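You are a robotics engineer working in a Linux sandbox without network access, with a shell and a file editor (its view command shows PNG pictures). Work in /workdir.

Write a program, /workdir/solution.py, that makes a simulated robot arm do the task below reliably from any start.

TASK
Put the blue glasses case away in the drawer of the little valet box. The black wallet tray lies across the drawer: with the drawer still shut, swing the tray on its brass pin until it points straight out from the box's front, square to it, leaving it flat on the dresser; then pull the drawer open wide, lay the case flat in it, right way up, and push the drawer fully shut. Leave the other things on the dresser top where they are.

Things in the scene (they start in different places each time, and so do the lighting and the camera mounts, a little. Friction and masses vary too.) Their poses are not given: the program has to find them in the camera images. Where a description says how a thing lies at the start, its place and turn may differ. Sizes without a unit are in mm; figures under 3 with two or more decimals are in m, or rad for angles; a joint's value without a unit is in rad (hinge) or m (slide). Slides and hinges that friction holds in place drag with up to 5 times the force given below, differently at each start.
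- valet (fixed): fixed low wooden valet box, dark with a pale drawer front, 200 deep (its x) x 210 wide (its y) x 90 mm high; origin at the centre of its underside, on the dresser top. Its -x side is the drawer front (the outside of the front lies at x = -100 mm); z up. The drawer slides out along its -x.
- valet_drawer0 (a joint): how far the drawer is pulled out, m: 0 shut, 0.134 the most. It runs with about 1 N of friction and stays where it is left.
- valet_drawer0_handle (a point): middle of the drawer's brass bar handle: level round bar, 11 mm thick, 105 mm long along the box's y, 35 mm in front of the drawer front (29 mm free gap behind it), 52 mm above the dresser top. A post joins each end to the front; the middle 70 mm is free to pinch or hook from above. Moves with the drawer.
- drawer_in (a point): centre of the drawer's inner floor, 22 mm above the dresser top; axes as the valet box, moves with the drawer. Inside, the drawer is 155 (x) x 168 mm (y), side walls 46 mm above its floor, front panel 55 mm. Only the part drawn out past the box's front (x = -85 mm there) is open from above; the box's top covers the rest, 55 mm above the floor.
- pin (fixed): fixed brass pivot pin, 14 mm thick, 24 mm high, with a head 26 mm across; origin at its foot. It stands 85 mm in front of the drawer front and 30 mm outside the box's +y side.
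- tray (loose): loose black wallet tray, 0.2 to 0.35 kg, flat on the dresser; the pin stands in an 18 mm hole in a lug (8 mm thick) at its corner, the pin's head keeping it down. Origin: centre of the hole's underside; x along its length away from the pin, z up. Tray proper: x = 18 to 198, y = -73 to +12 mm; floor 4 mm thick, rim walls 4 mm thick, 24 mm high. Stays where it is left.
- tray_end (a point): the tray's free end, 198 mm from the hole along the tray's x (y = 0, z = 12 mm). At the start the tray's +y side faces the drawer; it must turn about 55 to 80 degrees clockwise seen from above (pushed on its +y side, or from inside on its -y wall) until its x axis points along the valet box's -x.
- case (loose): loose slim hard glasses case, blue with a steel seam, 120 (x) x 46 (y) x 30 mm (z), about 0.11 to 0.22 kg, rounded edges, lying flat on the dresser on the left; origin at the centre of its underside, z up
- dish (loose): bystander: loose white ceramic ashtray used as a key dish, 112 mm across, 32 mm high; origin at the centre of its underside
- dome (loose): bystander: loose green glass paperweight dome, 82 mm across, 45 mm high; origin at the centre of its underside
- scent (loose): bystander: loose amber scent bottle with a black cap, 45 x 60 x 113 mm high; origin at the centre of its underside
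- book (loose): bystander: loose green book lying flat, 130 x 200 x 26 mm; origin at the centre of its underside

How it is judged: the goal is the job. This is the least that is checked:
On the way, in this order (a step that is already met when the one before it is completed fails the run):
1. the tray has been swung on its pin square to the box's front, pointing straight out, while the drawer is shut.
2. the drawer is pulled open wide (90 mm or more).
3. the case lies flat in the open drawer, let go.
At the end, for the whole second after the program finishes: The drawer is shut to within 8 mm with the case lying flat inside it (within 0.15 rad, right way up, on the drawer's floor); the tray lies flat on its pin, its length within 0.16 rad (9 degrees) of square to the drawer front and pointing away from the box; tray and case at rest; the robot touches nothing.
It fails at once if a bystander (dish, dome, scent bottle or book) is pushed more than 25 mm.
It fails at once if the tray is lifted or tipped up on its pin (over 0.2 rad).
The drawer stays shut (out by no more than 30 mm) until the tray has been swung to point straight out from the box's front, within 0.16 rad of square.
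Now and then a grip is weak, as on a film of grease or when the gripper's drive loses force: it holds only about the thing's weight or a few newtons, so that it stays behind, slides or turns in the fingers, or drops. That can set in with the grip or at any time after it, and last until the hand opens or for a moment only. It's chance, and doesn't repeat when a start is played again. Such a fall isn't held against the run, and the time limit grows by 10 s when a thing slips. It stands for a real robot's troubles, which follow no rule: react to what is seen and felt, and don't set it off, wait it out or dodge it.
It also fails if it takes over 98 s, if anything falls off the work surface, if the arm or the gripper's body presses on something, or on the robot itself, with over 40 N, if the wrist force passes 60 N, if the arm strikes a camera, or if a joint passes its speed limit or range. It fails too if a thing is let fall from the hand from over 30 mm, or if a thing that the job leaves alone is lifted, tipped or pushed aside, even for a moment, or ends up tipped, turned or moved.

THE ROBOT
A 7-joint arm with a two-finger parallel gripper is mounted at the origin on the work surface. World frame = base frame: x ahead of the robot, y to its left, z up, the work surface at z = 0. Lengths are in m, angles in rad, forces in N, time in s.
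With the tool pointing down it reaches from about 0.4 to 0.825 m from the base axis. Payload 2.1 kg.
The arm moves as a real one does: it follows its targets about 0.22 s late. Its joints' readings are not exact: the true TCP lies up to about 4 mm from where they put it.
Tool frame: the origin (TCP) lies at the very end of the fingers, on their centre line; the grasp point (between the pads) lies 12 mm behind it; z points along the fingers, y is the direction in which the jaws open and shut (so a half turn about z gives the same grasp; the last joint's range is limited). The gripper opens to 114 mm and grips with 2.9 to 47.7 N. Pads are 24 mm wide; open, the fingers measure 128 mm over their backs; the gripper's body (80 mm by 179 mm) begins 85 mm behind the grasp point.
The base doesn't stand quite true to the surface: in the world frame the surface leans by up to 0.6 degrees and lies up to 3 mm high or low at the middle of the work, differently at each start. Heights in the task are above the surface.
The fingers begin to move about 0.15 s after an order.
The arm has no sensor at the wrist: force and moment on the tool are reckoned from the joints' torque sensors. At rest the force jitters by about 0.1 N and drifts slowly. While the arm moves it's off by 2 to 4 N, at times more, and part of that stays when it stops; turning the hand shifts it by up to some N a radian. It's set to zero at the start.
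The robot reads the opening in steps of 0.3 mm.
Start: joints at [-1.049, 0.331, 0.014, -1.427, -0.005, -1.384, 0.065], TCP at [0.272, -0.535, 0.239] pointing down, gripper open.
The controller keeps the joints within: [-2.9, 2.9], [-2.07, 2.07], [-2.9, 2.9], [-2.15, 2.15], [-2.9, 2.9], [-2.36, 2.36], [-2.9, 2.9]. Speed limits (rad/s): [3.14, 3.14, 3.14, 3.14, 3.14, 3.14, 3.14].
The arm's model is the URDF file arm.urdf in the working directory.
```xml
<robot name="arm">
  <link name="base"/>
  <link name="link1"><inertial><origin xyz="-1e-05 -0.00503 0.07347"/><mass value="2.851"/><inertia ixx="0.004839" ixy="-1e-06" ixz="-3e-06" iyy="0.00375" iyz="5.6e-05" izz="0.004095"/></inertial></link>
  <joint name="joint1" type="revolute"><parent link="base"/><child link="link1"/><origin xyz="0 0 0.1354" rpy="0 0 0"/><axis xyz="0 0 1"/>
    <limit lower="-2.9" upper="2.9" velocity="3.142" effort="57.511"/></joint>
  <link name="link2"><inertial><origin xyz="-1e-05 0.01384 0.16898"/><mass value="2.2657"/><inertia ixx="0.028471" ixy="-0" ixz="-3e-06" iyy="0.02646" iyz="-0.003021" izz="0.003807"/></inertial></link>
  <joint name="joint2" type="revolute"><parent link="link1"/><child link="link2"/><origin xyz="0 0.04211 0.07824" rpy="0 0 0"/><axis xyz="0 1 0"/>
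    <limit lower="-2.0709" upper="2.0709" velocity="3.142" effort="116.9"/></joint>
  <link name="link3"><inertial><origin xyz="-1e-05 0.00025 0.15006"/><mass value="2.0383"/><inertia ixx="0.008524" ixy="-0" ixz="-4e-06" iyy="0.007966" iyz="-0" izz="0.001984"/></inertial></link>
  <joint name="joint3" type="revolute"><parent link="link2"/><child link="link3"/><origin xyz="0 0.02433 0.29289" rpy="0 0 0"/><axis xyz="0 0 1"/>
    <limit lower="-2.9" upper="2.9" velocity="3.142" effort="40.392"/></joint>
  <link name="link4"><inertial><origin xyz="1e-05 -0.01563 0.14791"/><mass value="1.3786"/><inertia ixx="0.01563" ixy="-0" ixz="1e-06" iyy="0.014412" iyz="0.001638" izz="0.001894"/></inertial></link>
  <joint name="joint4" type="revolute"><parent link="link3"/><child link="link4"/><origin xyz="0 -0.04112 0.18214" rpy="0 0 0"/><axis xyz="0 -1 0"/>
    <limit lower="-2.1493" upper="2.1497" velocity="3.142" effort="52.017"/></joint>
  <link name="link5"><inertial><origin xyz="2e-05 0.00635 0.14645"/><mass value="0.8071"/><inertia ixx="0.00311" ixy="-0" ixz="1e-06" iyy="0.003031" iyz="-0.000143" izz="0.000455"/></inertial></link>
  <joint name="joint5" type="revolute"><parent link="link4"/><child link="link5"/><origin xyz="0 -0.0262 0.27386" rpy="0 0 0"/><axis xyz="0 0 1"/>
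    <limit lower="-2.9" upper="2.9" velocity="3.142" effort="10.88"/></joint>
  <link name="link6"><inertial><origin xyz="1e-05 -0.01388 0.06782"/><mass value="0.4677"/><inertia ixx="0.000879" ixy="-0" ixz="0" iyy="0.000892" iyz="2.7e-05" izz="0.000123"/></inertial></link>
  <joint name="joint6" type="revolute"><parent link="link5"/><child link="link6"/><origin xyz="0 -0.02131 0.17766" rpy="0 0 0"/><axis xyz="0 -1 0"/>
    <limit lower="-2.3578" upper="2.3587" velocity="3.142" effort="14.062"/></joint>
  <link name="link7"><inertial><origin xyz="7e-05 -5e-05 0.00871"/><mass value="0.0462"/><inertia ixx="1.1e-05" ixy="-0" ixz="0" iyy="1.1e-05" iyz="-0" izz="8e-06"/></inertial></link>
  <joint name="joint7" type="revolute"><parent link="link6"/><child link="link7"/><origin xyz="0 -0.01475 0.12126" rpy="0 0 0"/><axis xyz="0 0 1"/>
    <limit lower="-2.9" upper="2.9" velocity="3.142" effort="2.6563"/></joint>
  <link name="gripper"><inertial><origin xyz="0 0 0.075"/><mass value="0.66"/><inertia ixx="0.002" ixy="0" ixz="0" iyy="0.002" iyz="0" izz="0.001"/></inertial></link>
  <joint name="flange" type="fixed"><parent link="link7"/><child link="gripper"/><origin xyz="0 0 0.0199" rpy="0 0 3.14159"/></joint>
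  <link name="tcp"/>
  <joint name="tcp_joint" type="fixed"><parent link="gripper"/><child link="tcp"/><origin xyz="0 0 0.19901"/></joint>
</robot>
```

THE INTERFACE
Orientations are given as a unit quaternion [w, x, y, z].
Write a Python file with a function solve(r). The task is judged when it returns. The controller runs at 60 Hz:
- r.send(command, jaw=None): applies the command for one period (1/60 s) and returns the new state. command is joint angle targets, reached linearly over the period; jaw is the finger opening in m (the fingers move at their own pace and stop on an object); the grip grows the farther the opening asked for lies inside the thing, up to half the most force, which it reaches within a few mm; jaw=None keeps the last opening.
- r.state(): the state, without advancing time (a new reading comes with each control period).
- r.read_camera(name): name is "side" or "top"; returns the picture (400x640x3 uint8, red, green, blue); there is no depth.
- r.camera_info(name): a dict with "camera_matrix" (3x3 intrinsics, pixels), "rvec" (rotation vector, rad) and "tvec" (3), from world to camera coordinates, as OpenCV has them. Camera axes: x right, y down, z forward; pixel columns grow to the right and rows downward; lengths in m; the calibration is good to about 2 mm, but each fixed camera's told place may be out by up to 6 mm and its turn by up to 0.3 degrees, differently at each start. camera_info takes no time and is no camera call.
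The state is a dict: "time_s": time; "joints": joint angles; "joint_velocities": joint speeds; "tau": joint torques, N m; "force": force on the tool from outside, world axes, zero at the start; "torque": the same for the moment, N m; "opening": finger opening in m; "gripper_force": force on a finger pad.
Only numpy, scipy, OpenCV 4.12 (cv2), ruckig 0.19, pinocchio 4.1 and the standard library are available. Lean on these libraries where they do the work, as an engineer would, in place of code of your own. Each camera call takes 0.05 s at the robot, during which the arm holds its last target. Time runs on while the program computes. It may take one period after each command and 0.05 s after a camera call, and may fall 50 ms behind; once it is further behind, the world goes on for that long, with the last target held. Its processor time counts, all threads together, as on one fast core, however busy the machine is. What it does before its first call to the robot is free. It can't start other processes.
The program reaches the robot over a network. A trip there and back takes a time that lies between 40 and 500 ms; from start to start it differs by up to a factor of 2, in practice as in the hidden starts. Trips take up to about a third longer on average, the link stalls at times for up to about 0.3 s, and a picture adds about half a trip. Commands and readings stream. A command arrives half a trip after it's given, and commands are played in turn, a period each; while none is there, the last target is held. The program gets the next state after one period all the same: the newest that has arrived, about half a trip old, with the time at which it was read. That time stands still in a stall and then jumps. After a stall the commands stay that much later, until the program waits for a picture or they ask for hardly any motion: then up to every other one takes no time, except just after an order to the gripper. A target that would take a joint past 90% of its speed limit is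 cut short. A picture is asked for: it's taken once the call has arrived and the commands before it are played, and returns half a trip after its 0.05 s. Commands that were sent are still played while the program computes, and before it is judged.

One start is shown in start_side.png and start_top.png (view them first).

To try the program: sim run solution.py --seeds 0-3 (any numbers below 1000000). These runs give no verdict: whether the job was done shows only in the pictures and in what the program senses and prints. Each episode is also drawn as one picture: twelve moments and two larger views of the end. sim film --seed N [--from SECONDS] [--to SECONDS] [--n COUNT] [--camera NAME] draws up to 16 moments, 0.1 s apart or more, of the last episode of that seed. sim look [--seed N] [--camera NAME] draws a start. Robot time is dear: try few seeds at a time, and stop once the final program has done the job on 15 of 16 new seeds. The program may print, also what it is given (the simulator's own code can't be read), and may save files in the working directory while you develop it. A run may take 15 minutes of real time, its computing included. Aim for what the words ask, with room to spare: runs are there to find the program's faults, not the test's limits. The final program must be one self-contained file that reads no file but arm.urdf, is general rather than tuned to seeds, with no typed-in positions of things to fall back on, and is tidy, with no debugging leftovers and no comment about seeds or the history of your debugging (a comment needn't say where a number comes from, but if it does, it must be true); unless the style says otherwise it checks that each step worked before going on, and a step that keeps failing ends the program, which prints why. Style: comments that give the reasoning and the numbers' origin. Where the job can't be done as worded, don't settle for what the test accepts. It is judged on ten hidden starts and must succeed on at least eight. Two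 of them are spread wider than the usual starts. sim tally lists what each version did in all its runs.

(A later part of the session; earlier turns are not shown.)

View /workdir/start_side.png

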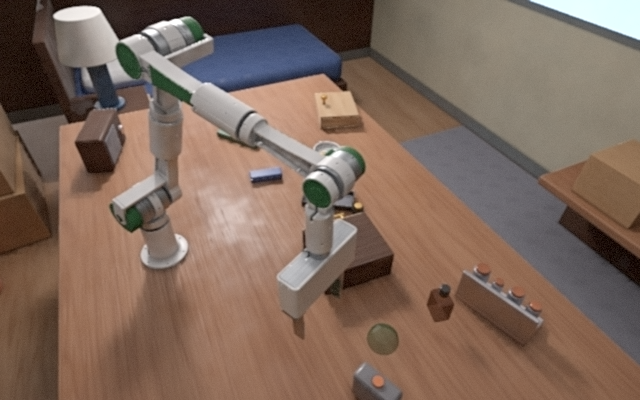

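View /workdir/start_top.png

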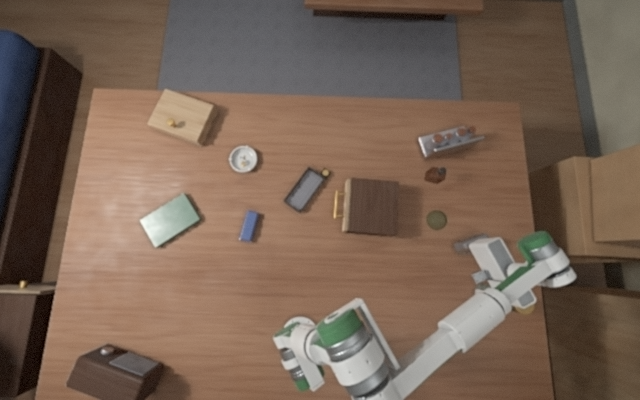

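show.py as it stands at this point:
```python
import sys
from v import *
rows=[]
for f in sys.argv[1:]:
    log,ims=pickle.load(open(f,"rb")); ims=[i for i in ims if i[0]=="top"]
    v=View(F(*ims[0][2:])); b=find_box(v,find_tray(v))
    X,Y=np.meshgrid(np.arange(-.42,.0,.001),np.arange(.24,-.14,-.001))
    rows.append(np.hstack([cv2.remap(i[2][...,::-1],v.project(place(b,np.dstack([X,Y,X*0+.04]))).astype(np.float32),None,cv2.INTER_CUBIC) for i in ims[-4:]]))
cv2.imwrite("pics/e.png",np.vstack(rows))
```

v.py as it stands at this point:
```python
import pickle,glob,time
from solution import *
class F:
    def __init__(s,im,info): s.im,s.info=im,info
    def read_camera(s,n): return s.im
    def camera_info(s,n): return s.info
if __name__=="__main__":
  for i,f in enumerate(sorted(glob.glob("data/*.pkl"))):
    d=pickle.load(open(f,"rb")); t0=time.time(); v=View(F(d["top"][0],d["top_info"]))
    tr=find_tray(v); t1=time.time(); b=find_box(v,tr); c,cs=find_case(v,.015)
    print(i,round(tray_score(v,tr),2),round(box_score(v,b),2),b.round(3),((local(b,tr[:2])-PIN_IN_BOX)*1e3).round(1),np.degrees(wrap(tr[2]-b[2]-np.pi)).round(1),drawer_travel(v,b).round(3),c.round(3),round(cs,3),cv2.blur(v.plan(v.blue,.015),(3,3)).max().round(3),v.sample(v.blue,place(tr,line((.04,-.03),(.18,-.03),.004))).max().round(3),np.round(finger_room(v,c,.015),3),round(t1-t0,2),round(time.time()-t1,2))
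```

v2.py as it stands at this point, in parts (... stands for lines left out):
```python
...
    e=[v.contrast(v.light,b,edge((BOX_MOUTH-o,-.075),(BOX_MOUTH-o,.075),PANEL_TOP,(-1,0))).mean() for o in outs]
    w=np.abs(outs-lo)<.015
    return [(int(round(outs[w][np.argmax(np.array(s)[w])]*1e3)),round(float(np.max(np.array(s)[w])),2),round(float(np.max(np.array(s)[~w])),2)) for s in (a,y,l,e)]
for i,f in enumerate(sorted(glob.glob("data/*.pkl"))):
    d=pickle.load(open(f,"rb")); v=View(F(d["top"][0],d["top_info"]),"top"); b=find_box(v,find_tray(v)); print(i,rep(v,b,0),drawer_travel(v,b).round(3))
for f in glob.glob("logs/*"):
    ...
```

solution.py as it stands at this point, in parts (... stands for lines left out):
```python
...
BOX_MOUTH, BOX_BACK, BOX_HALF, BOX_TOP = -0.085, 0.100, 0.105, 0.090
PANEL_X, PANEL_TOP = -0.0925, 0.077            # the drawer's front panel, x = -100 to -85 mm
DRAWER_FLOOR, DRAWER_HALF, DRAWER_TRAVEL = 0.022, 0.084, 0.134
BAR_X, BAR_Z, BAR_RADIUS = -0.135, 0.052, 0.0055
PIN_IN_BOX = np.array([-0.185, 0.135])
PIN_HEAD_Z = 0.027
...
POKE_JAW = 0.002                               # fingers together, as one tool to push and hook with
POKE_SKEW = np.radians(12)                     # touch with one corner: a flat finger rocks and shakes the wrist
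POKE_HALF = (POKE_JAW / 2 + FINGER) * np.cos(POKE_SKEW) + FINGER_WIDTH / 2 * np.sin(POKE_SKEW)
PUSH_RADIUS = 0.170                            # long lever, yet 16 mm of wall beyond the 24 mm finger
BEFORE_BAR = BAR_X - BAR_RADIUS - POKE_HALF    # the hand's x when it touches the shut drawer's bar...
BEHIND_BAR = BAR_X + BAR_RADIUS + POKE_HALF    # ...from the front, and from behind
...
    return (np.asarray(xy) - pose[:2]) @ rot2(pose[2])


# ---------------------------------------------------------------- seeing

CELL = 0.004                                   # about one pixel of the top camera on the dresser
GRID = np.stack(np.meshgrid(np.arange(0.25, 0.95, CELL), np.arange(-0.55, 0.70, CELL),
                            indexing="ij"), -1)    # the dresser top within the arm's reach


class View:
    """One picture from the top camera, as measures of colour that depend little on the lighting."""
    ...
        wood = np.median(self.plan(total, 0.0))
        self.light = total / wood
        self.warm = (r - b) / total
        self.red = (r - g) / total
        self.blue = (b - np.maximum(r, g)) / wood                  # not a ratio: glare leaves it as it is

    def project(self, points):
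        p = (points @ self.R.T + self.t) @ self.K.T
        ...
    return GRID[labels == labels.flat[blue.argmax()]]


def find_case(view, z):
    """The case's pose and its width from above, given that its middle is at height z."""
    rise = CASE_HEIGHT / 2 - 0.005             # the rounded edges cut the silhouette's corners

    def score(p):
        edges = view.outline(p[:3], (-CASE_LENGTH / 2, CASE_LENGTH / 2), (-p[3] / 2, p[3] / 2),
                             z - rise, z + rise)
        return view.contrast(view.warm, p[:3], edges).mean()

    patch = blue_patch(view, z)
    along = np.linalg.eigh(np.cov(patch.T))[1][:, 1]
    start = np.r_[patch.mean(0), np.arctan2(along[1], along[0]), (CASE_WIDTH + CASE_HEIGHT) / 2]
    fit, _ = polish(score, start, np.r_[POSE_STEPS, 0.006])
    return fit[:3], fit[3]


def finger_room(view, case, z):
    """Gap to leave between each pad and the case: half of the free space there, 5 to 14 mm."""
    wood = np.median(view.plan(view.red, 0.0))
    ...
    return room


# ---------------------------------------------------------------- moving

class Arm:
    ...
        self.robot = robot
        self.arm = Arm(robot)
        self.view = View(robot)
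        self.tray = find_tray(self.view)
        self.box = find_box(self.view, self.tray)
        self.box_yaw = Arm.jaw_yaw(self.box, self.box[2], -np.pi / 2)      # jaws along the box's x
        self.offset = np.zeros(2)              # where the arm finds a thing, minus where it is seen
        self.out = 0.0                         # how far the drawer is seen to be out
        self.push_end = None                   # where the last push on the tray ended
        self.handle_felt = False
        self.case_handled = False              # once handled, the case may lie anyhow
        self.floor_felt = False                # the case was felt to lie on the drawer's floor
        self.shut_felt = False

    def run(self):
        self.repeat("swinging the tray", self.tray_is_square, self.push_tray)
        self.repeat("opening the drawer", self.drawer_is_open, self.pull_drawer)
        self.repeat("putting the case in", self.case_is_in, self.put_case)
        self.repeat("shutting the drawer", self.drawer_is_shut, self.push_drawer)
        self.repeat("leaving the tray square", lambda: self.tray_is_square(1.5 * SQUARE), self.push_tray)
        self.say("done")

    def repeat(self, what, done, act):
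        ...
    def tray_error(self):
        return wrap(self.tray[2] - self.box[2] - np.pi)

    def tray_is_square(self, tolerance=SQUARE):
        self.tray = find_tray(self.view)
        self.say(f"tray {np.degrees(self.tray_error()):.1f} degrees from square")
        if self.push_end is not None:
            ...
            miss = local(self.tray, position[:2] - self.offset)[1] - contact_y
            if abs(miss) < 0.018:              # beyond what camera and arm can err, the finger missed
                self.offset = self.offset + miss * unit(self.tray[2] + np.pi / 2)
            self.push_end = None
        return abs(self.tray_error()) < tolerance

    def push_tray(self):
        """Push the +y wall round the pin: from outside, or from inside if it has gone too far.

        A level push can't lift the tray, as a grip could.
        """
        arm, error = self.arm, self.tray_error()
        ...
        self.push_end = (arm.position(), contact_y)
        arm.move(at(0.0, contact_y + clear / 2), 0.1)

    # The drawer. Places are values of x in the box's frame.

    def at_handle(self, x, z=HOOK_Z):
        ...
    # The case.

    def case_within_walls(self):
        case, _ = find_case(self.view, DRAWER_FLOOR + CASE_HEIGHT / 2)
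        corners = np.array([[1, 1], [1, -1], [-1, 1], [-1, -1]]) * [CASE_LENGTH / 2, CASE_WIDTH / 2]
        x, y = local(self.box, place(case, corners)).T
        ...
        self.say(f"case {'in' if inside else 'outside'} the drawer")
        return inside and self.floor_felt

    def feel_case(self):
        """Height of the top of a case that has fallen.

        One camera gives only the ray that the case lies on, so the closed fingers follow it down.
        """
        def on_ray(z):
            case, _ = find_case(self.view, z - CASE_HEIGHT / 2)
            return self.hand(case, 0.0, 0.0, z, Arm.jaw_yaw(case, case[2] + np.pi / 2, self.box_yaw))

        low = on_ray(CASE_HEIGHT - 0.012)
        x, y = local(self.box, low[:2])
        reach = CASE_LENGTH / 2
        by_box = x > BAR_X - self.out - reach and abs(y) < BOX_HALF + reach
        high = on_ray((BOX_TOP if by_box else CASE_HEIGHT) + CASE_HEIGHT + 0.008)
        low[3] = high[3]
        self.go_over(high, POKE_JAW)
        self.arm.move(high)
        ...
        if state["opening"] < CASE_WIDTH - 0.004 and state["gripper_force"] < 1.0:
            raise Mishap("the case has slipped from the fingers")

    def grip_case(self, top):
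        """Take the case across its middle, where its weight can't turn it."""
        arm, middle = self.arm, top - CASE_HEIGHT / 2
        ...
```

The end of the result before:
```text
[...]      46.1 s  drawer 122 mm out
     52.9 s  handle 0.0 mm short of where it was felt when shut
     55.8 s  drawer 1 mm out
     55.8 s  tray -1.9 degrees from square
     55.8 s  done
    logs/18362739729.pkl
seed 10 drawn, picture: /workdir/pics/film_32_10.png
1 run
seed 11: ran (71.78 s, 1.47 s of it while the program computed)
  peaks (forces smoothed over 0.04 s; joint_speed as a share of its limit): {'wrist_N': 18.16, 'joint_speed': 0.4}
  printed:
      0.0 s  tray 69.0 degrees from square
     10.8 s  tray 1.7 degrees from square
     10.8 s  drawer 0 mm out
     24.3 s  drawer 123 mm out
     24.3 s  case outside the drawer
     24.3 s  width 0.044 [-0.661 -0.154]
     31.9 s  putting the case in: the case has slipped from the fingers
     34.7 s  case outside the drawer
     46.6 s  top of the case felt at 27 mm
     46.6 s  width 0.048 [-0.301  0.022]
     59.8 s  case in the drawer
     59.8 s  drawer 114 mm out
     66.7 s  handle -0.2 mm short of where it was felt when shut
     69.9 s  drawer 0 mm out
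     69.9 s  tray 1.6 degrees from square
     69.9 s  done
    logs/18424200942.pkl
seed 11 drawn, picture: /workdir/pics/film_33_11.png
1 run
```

```bash
cd /workdir; sim film --seed 11 --from 30.9 --to 32.4 --n 16 --camera side; sim film --seed 10 --from 30.2 --to 31.7 --n 16 --camera side; sim film --seed 9 --from 37.4 --to 38.9 --n 16; python3 show.py logs/18316453069.pkl logs/18362739729.pkl logs/18424200942.pkl; sim tally; ls -t pics | head -4
```

View /workdir/pics/e.png

```text
picture: /workdir/pics/part_0_11.png
picture: /workdir/pics/part_1_10.png
picture: /workdir/pics/part_2_9.png
version 1, cap.py: 2 runs, on seeds 0-1; peak wrist force 0 N, highest fall 0 mm, largest shift of a thing to be left alone 0 mm
version 2, cap.py: 16 runs, on seeds 2-17; peak wrist force 0 N, highest fall 0 mm, largest shift of a thing to be left alone 0 mm
version 3, exp.py: 1 runs, on seeds 0; peak wrist force 31 N, highest fall 0 mm, largest shift of a thing to be left alone 0 mm
version 4, dev.py: 2 runs, on seeds 0-1; peak wrist force 16 N, highest fall 0 mm, largest shift of a thing to be left alone 0 mm
version 5, dev.py: 6 runs, on seeds 2-7; peak wrist force 14 N, highest fall 0 mm, largest shift of a thing to be left alone 23 mm
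version 6, exp.py: 2 runs, on seeds 3,6; peak wrist force 9 N, highest fall 0 mm, largest shift of a thing to be left alone 0 mm
version 7, drop8.py: 1 runs, on seeds 8; peak wrist force 15 N, highest fall 8 mm, largest shift of a thing to be left alone 0 mm
version 8, drop9.py: 1 runs, on seeds 9; peak wrist force 14 N, highest fall 76 mm, largest shift of a thing to be left alone 0 mm
version 9, drop10.py: 1 runs, on seeds 10; peak wrist force 20 N, highest fall 31 mm, largest shift of a thing to be left alone 0 mm
version 10, drop11.py: 1 runs, on seeds 11; peak wrist force 18 N, highest fall 33 mm, largest shift of a thing to be left alone 0 mm
The program as it stands hasn't run.
e.png
part_2_9.png
part_1_10.png
part_0_11.png
```

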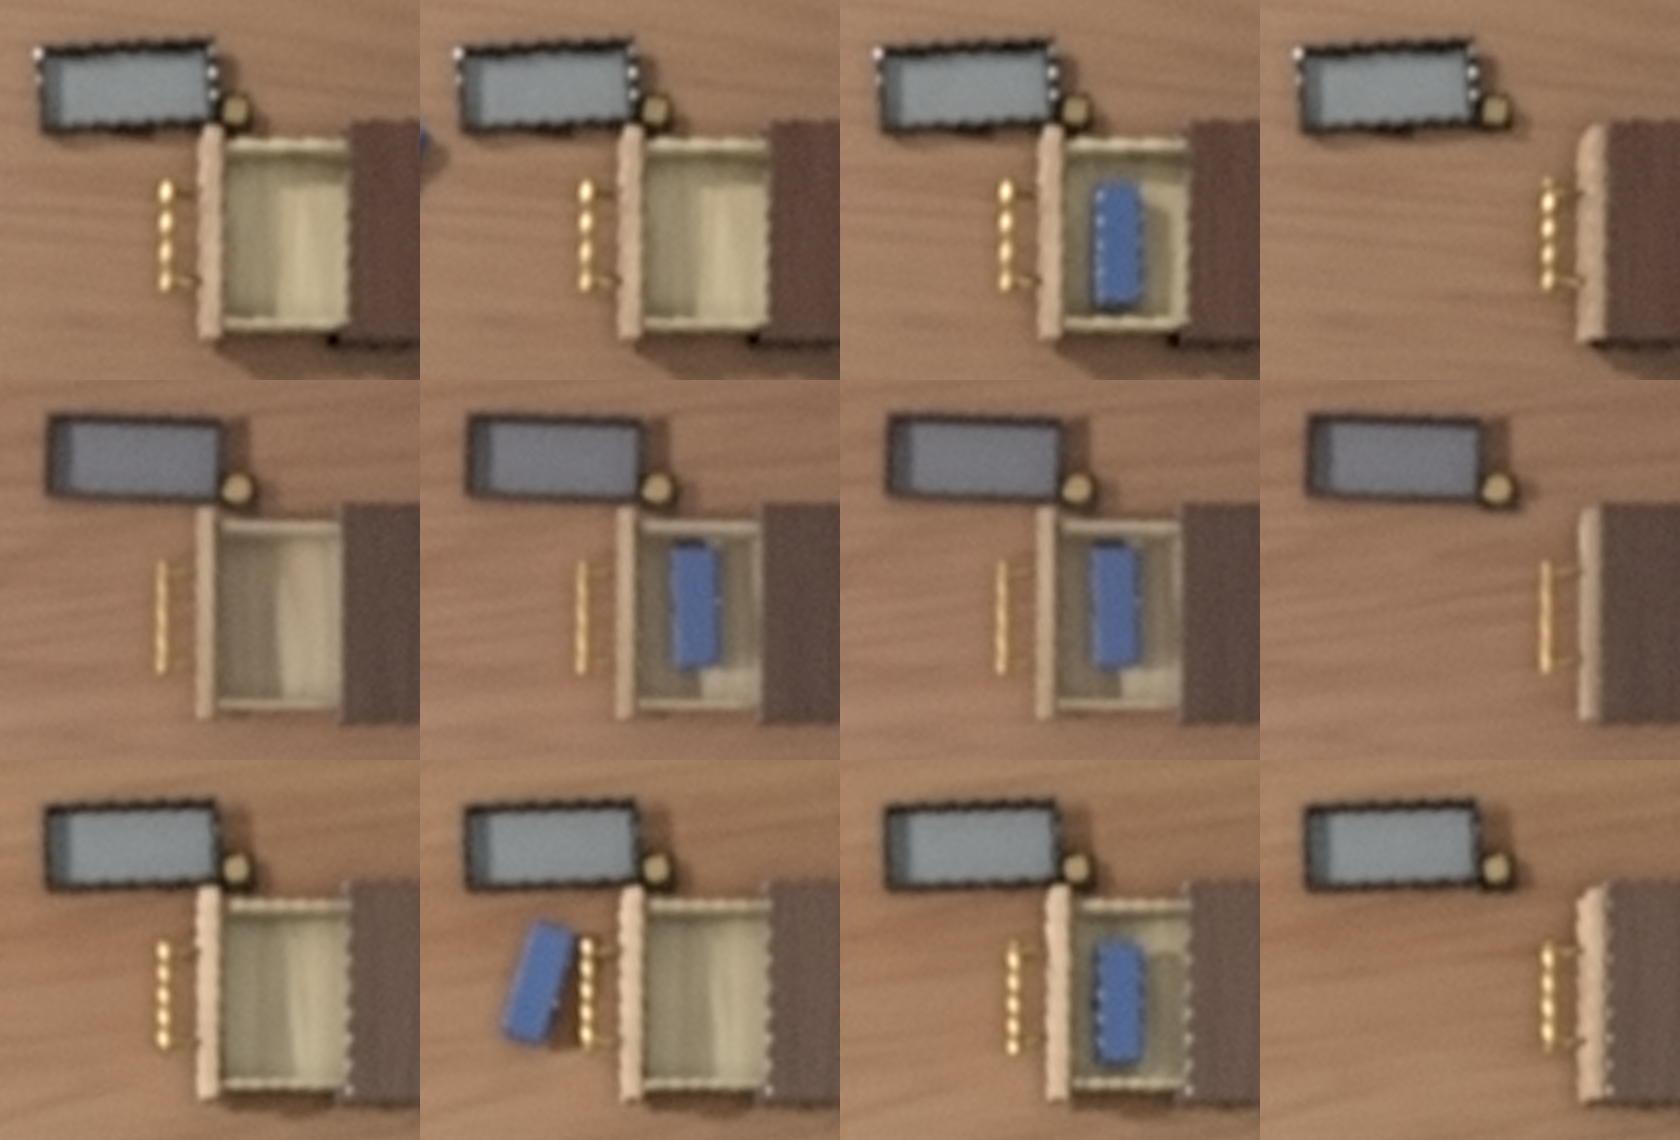

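```bash
cd /workdir; cat > diff.py <<'E'
import sys
from v import *
rows=[]
for f in sys.argv[1:]:
    log,ims=pickle.load(open(f,"rb")); ims=[i for i in ims if i[0]=="top"]
    v=View(F(*ims[0][2:]))
    X,Y=np.meshgrid(np.arange(1.0,.3,-.002),np.arange(.7,-.4,-.002),indexing="ij"); m=v.project(np.dstack([X,Y,X*0+.02])).astype(np.float32)
    a,b,c=[cv2.remap(ims[k][2][...,::-1],m,None,cv2.INTER_CUBIC) for k in (0,1,-1)]
    rows.append(np.hstack([a,b,cv2.absdiff(a,c)*2]))
cv2.imwrite("pics/all.png",np.vstack(rows))
E
python3 diff.py logs/179*
```

View /workdir/pics/all.png

View /workdir/pics/part_0_11.png

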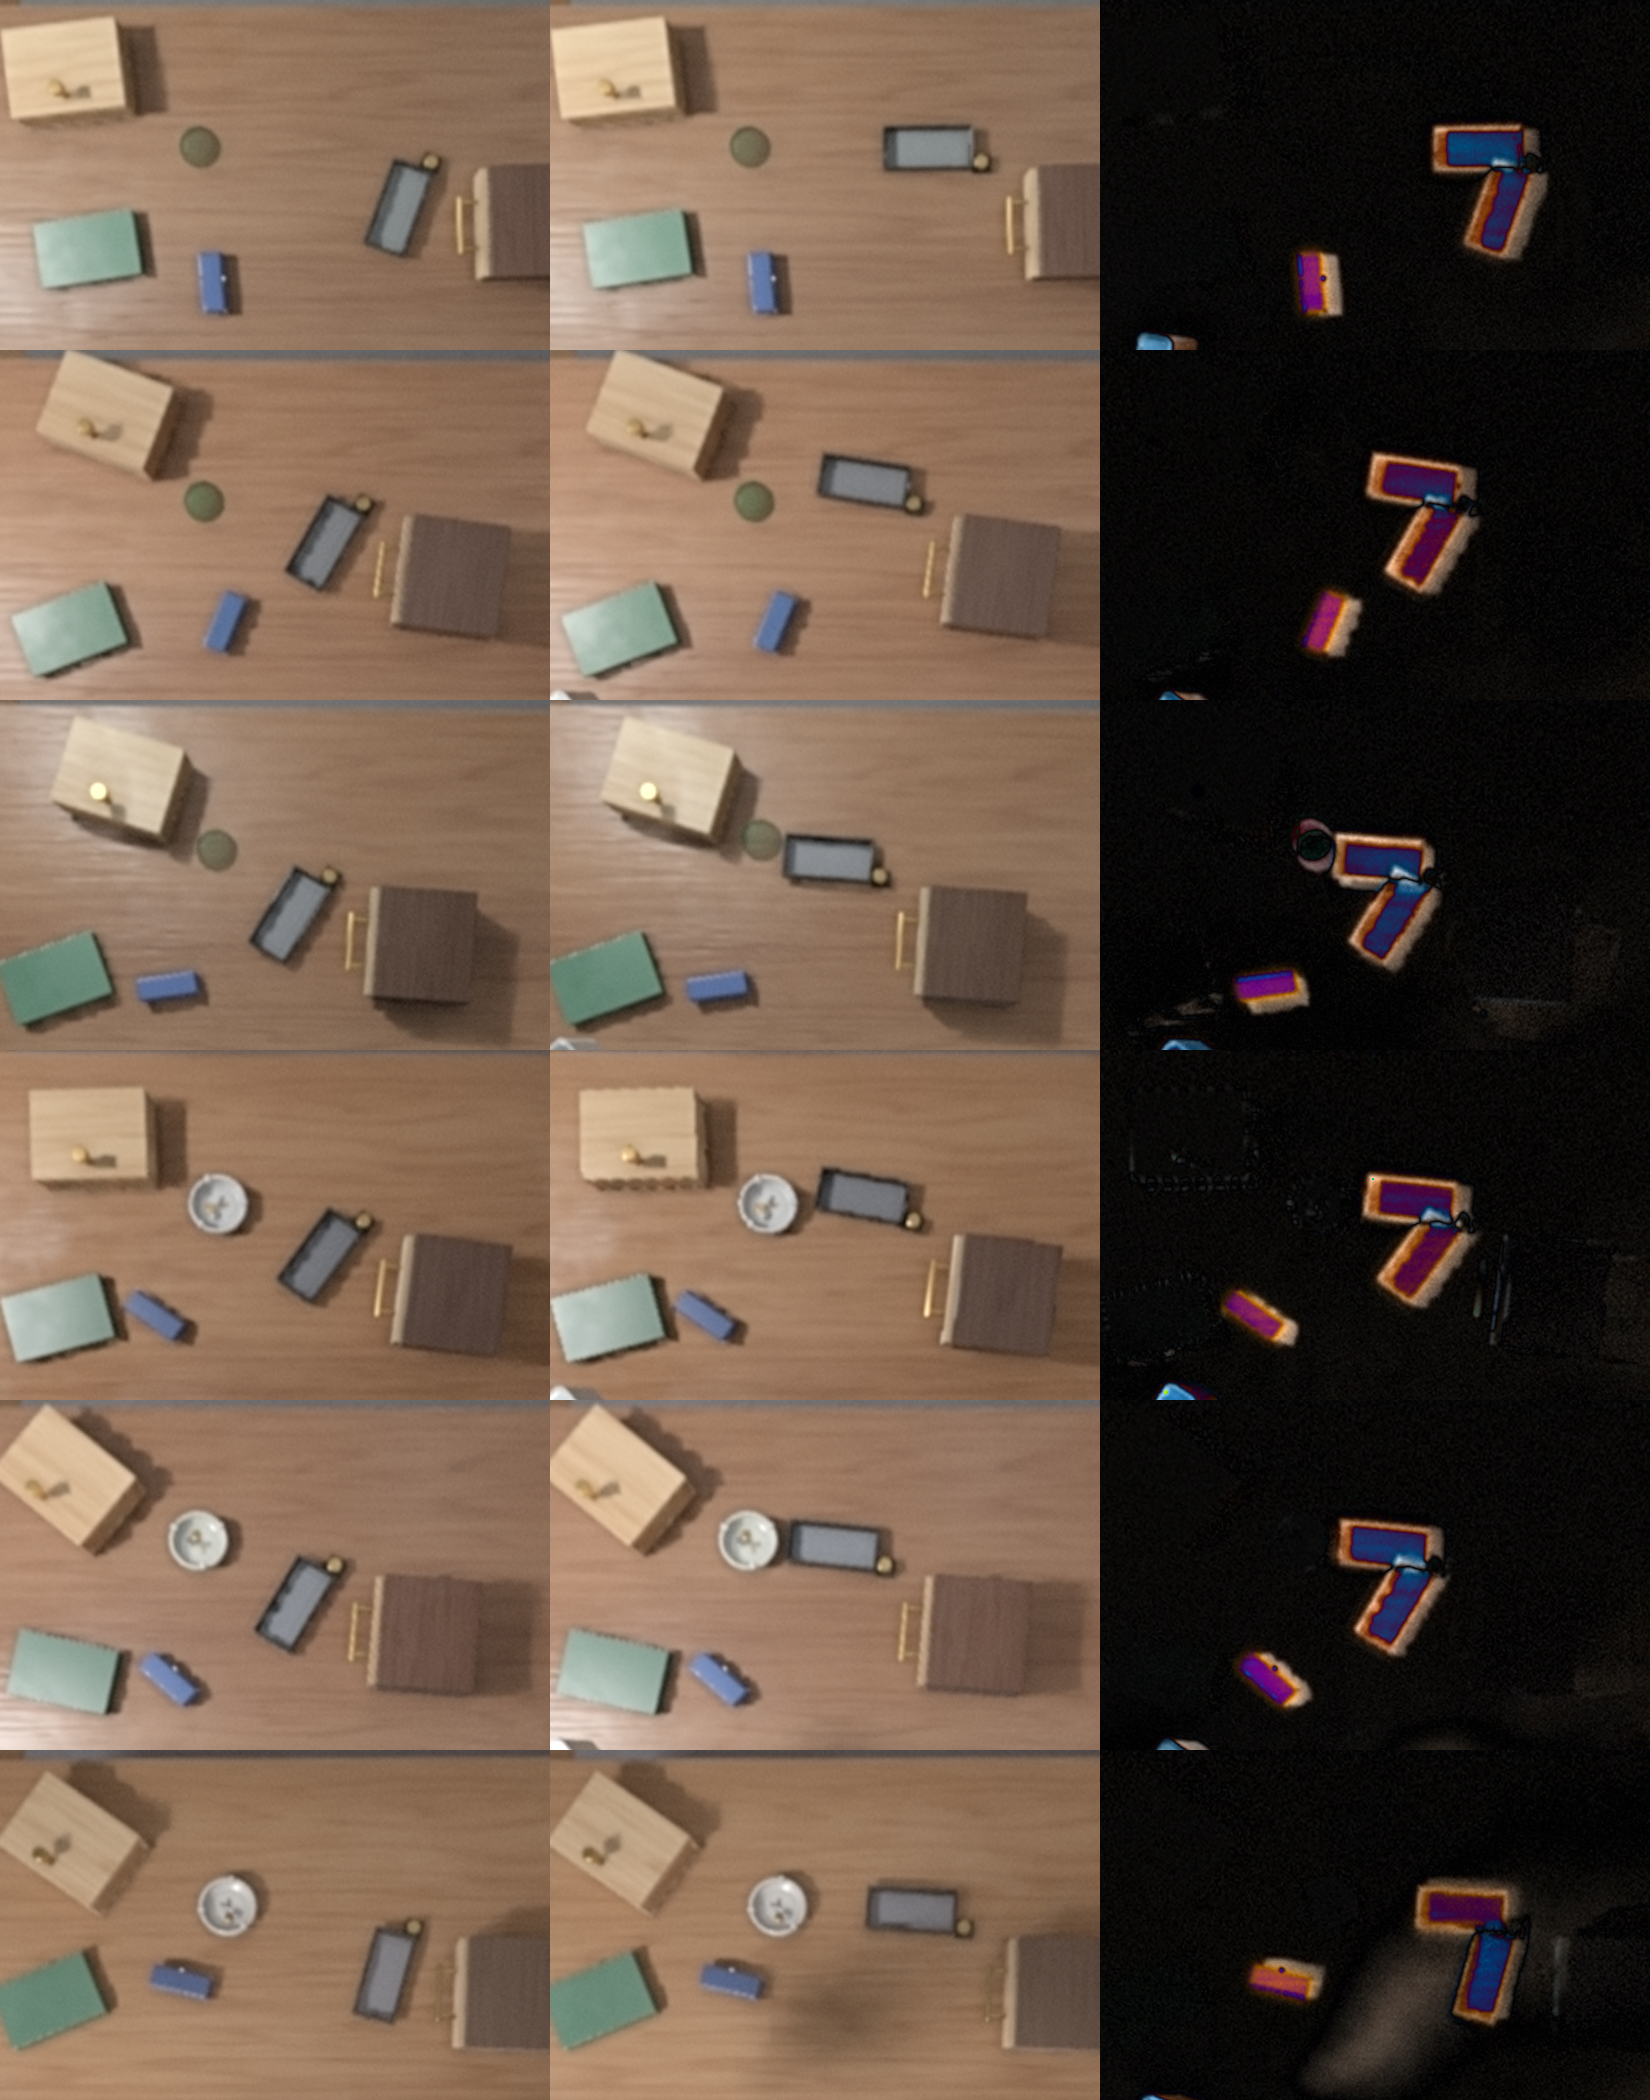

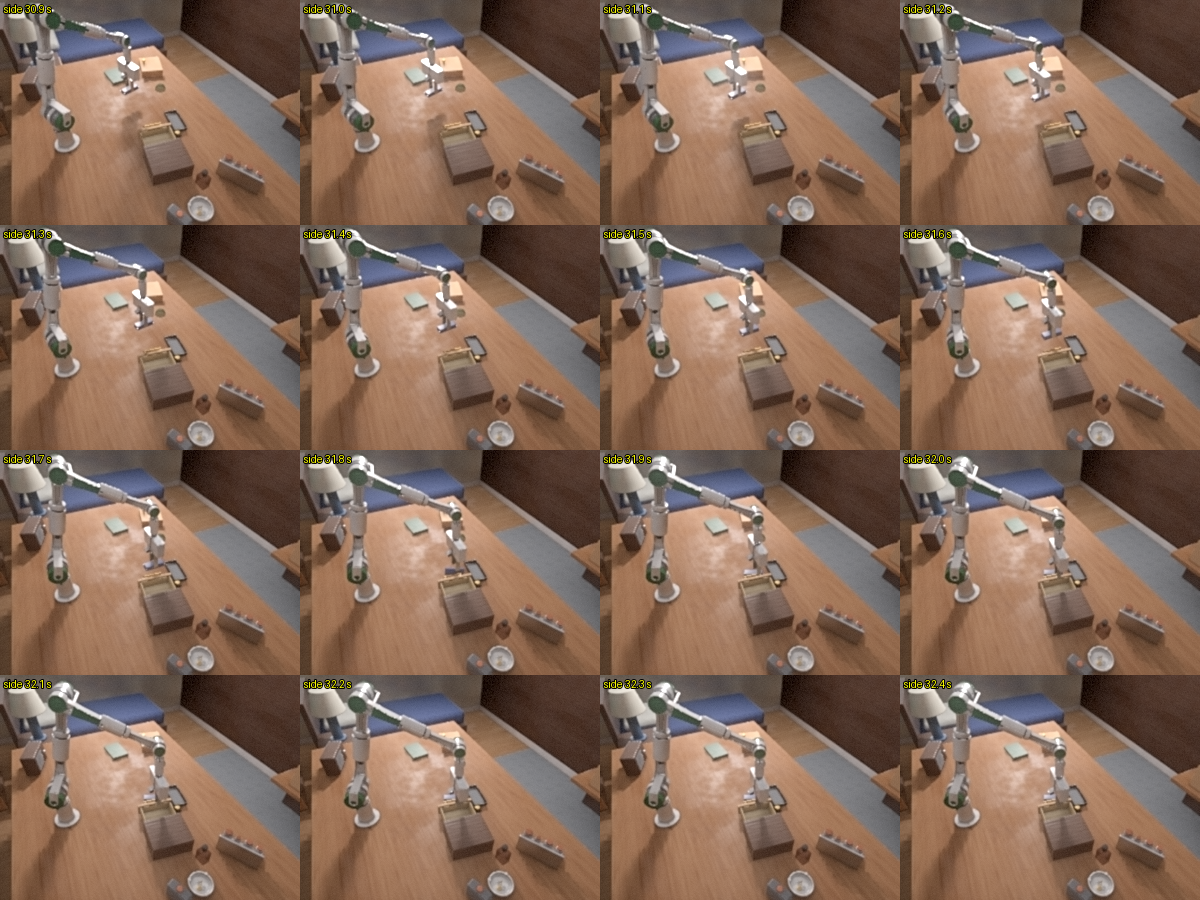

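```bash
cd /workdir; python3 - <<'E'
s=open("solution.py").read()
def rep(a,b):
    global s
    assert s.count(a)==1,(s.count(a),a); s=s.replace(a,b)
def between(a,b,new):
    global s
    i=s.index(a); j=s.index(b,i); s=s[:i]+new+s[j:]
rep('''        self.red = (r - g) / total
''','''        red = (r - g) / total
        self.woody = red / np.median(self.plan(red, 0.0))          # 1 on wood, about 0 on other things
''')
between("def finger_room","# ------------------------------------------------"+"---------------- moving",'''def finger_room(view, case, z, hidden):
    """Gap to leave between each pad and the case: half of the free space there, 5 to 14 mm.

    hidden(points) marks obstacles that don't stand out from the wood by their colour.
    """
    gaps = np.arange(0.010, 0.036, 0.002)      # nearer than 10 mm the case's own colour bleeds in
    room = []
    for side in (-1, 1):
        strips = place(case, [line((-0.016, y), (0.016, y), z + 0.010)
                              for y in side * (CASE_WIDTH / 2 + gaps)])
        taken = ((view.sample(view.woody, strips) < NOT_WOOD) | hidden(strips)).any(1)
        free = gaps[taken.argmax()] if taken.any() else np.inf
        room.append(np.clip((free - FINGER) / 2, 0.005, 0.014))
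    return room


def first_obstacle(view, tray, box):
    """The angle short of square at which the swinging tray would come up to a bystander.

    Only the outer part of the sweep matters. The case doesn't count: it may be moved.
    """
    z = TRAY_HEIGHT / 2
    near_case = cv2.dilate(view.plan(view.blue, z), np.ones((7, 7))) > 0.04
    things = ((view.plan(view.woody, z) < NOT_WOOD) & ~near_case).astype(np.uint8)
    things = cv2.morphologyEx(things, cv2.MORPH_OPEN, np.ones((3, 3))) > 0     # drop glints in the grain
    x, y = local(np.r_[tray[:2], box[2] + np.pi], GRID[things]).T
    radius = np.hypot(x, y)
    swept = (radius > TRAY_X[1] / 2) & (radius < np.hypot(TRAY_X[1], TRAY_Y[0]) + CELL)
    met = np.arctan2(y, x)[swept] + np.arcsin(-TRAY_Y[0] / radius[swept])      # by the leading wall
    ahead = met < wrap(tray[2] - box[2] - np.pi) - 0.15                        # not the tray itself
    return met[ahead].max(initial=-np.pi)


''')
rep('''within the arm's reach
''','''within the arm's reach
NOT_WOOD = 0.45
''')
rep('''TRIES = 4''','''STOP_SHORT = np.radians(4)                     # given up if a bystander crowds the end of the swing
TRIES = 4''')
rep('''        self.push_end = None                   # where the last push on the tray ended
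''','''        self.tray_goal = 0.0                   # angle short of square
        self.push_end = None                   # where the last push on the tray ended
        self.wall_felt = False
''')
rep('''    def run(self):
''','''    def run(self):
        self.plan_swing()
''')
rep('''        self.repeat("leaving the tray square", lambda: self.tray_is_square(1.5 * SQUARE), self.push_tray)
''','''        self.repeat("leaving the tray square", lambda: self.tray_is_square(slack=0.02), self.push_tray)
''')
between("    def tray_is_square","        self.tray = find_tray(self.view)\n        self.say",'''    def plan_swing(self):
        """The pin fixes the tray's path, so a bystander in it can only be spared the last degrees."""
        obstacle = first_obstacle(self.view, self.tray, self.box)
        if obstacle > -STOP_SHORT:
            self.tray_goal = STOP_SHORT
            self.say("a bystander crowds the tray's swing: stopping "
                     f"{np.degrees(STOP_SHORT):.0f} degrees short of square")
        if obstacle > STOP_SHORT:
            self.say("warning: even so the tray may nudge it, and there is no other way round")

    def tray_is_square(self, slack=0.0):
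''')
rep('''            self.push_end = None
        return abs(self.tray_error()) < tolerance
''','''                self.wall_felt = True
            self.push_end = None
        tolerance = SQUARE / 2 if self.tray_goal else SQUARE
        return abs(self.tray_error() - self.tray_goal) < tolerance + slack
''')
between("        A level push can't lift","    # The drawer. Places",'''        A level push can't lift the tray, as a grip could. The finger also slides 8 mm towards
        the pin, which takes up the hole's 2 mm of play and keeps the sweep as small as it can be.
        """
        arm, error, last = self.arm, self.tray_error(), self.tray_goal
        if error > last:
            contact_y, clear = TRAY_Y[1] + POKE_HALF, 0.020
            z = TRAY_HEIGHT / 2
        else:
            contact_y, clear = TRAY_Y[1] - TRAY_WALL - POKE_HALF, -0.016
            z = (TRAY_HEIGHT + TRAY_WALL) / 2
        if self.tray_goal and not self.wall_felt:
            last += 0.08                       # 14 mm of unknown offset must not carry it too far
        first = error + clear / PUSH_RADIUS    # the arc begins clear of the wall

        def at(angle, y):
            frame = np.r_[self.tray[:2], self.box[2] + np.pi + angle]
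            radius = PUSH_RADIUS - 0.008 * (first - angle) / (first - last)
            return self.hand(frame, radius, y, z, self.box_yaw - np.pi / 2 + POKE_SKEW + angle)

        self.go_over(at(first, contact_y), POKE_JAW)
        arm.move_z(z + 0.020)
        arm.move_z(z, 0.04)
        arm.follow([first], [last], [0.40], lambda a: at(a[0], contact_y))     # 70 mm/s: no coasting
        arm.settle()
        self.push_end = (arm.position(), contact_y)
        arm.move(at(last, contact_y + clear / 2), 0.1)

''')
rep("PUSH_RADIUS = 0.170                            # long lever, yet 16 mm of wall beyond the 24 mm finger","PUSH_RADIUS = 0.168                            # a long lever, yet room for error at the wall's end")
rep('''    def feel_case(self):''','''    def by_box(self, xy):
        """Could a case centred here reach over the box, the drawer or its handle?"""
        x, y = local(self.box, xy)
        return x > BAR_X - self.out - CASE_LENGTH / 2 and abs(y) < BOX_HALF + CASE_LENGTH / 2

    def on_handle(self, points):
        x, y = np.moveaxis(local(self.box, points[..., :2]), -1, 0)
        return (np.abs(x + self.out - BAR_X) < BAR_RADIUS + 0.002) & (np.abs(y) < BAR_HALF + 0.002)

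    def feel_case(self):''')
rep("BAR_X, BAR_Z, BAR_RADIUS = -0.135, 0.052, 0.0055","BAR_X, BAR_Z, BAR_RADIUS, BAR_HALF = -0.135, 0.052, 0.0055, 0.0525")
between("        x, y = local(self.box, low[:2])","        low[3] = high[3]",'''        high = on_ray((BOX_TOP if self.by_box(low[:2]) else CASE_HEIGHT) + CASE_HEIGHT + 0.008)
''')
between("    def grip_case","def solve",'''    def reach_for_case(self, top):
        """Bring the open fingers round the case's middle, where its weight can't turn it."""
        arm, middle = self.arm, top - CASE_HEIGHT / 2
        case = find_case(self.view, middle)
        right, left = finger_room(self.view, case, middle, self.on_handle)
        z = middle - GRASP_DEPTH
        yaw = Arm.jaw_yaw(case, case[2] + np.pi / 2, self.box_yaw)
        grasp = self.hand(case, 0.0, (left - right) / 2, z, yaw)
        opening = CASE_WIDTH + left + right
        if self.case_handled and (top > CASE_HEIGHT + 0.008 or self.by_box(case[:2])):
            # It has fallen on or against something, which the fingers may meet on their way down.
            clear_z = max(top, BOX_TOP if self.by_box(case[:2]) else 0.0) + 0.012
            arm.move_z(max(clear_z, arm.pose[2]))
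            arm.move(np.r_[grasp[:2], clear_z, yaw])
            arm.set_jaw(opening)
            contact = arm.touch(grasp, speed=0.013)
            if contact is not None and contact[2] > top - 0.010:
                raise Mishap("there is no room for the fingers beside the case")
        else:
            self.go_over(grasp, opening)
            arm.set_jaw(opening)
            arm.move_z(z + 0.040)
            arm.settle()
            arm.move_z(z, 0.04)
        arm.settle()

    def grip_case(self):
        """Close the fingers, and let go again unless they hold the case's width firmly."""
        arm, wide = self.arm, self.arm.jaw
        arm.jaw = CASE_HEIGHT - 0.010          # far enough inside for the full 24 N on each pad
        firm = arm.wait(lambda: arm.state["gripper_force"] > 15, 1.2)
        arm.wait(lambda: False, 0.15)          # the case squares up between the pads
        width = arm.state["opening"]
        if firm and abs(width - CASE_WIDTH) < 0.006:
            return
        arm.set_jaw(wide)
        if firm and abs(width - CASE_HEIGHT) < 0.004:
            arm.move_z(HOVER_Z)
            raise Failure("the case lies on its side, and the camera can't tell its lid from its base")
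        raise Mishap(f"the grip is {'askew' if firm else 'weak'}")

    def put_case(self):
        arm = self.arm
        self.floor_felt = False
        top = self.feel_case() if self.case_handled else CASE_HEIGHT
        if self.case_within_walls() and abs(top - DRAWER_FLOOR - CASE_HEIGHT) < 0.008:
            self.floor_felt = True             # it has fallen flat into the drawer
            return
        self.reach_for_case(top)
        self.grip_case()
        self.case_handled = True
        rest_z = DRAWER_FLOOR + CASE_HEIGHT / 2 - GRASP_DEPTH
        rest = self.hand(self.box, BOX_MOUTH - self.out / 2, 0.0, rest_z, self.box_yaw)
        carry_z = PANEL_TOP + 0.035            # 27 mm under the case, in case it sags in the fingers
        try:
            arm.move_z(max(carry_z, top + 0.010), 0.15, self.check_grip)
            arm.swing(np.r_[rest[:2], carry_z, rest[3]], 0.7, self.check_grip)
            arm.move_z(rest_z + 0.014, 0.10, self.check_grip)
        except Mishap:
            arm.settle()
            if arm.state["gripper_force"] > 1.0:       # a bump, not a slip: don't drop the case
                self.set_down(0.0)
            raise
        contact = self.set_down(rest_z - 0.012)
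        self.floor_felt = contact is not None and abs(contact[2] - rest_z) < 0.010

    def set_down(self, lowest_z):
        """Lower the case until it is felt to rest, and only then let go."""
        arm = self.arm
        arm.settle()
        contact = arm.touch(np.r_[arm.pose[:2], lowest_z, arm.pose[3]], watch=self.check_grip)
        arm.set_jaw(CASE_WIDTH + 0.018)
        return contact


''')
between("def find_case","def finger_room",'''def find_case(view, z):
    """The case's pose, given that its middle is at height z; it is far less warm than wood."""
    rise = CASE_HEIGHT / 2 - 0.005             # the rounded edges cut the silhouette's corners

    def score(pose):
        edges = view.outline(pose, (-CASE_LENGTH / 2, CASE_LENGTH / 2), (-CASE_WIDTH / 2, CASE_WIDTH / 2),
                             z - rise, z + rise)
        return view.contrast(view.warm, pose, edges).mean()

    patch = blue_patch(view, z)
    along = np.linalg.eigh(np.cov(patch.T))[1][:, 1]
    return polish(score, np.r_[patch.mean(0), np.arctan2(along[1], along[0])], POSE_STEPS)[0]


''')
s=s.replace("case, _ = find_case","case = find_case")
open("solution.py","w").write(s)
E
cat > v2.py <<'E'
from v import *
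o=[]
for i,f in enumerate(sorted(glob.glob("data/*.pkl"))):
    d=pickle.load(open(f,"rb")); v=View(F(d["top"][0],d["top_info"])); t=find_tray(v); b=find_box(v,t); c=find_case(v,.015)
    print(i,np.degrees(first_obstacle(v,t,b)).round(1),np.round(finger_room(v,c,.015,lambda p:False),3),c.round(3))
    W=v.plan(v.woody,.012); im=cv2.cvtColor(np.clip(W*150,0,255).astype(np.uint8),cv2.COLOR_GRAY2BGR); im[W<NOT_WOOD,2]=200
    im[abs(np.linalg.norm(GRID-t[:2],axis=-1)-.211)<.002]=(0,255,0); o.append(cv2.resize(im[::-1,::-1],None,fx=1.7,fy=1.7))
cv2.imwrite("pics/all.png",np.vstack([np.hstack(o[i:i+3]) for i in range(0,18,3)]))
E
python3 v2.py
```

View /workdir/pics/all.png

```text
0 -180.0 [0.014 0.014] [0.401 0.195 2.072]
1 -180.0 [0.014 0.014] [ 0.473  0.297 -3.059]
2 -180.0 [0.014 0.014] [0.469 0.391 0.968]
3 -180.0 [0.014 0.014] [ 0.435  0.275 -3.052]
4 -180.0 [0.014 0.014] [0.456 0.25  2.745]
5 -180.0 [0.014 0.014] [0.427 0.365 1.723]
6 -180.0 [0.014 0.014] [0.538 0.34  1.343]
7 -180.0 [0.014 0.014] [0.444 0.362 0.85 ]
8 -180.0 [0.014 0.014] [0.472 0.234 1.203]
9 -180.0 [0.014 0.014] [0.522 0.335 2.291]
10 -180.0 [0.014 0.014] [ 0.388  0.31  -2.707]
11 -180.0 [0.014 0.014] [ 0.582  0.376 -2.965]
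12 -180.0 [0.014 0.014] [0.408 0.165 2.66 ]
13 -180.0 [0.014 0.014] [ 0.499  0.169 -3.049]
14 -180.0 [0.014 0.014] [0.502 0.236 2.595]
15 -180.0 [0.014 0.014] [0.591 0.409 2.818]
16 -180.0 [0.014 0.014] [0.613 0.245 2.808]
17 -180.0 [0.014 0.014] [0.45  0.401 1.657]
```

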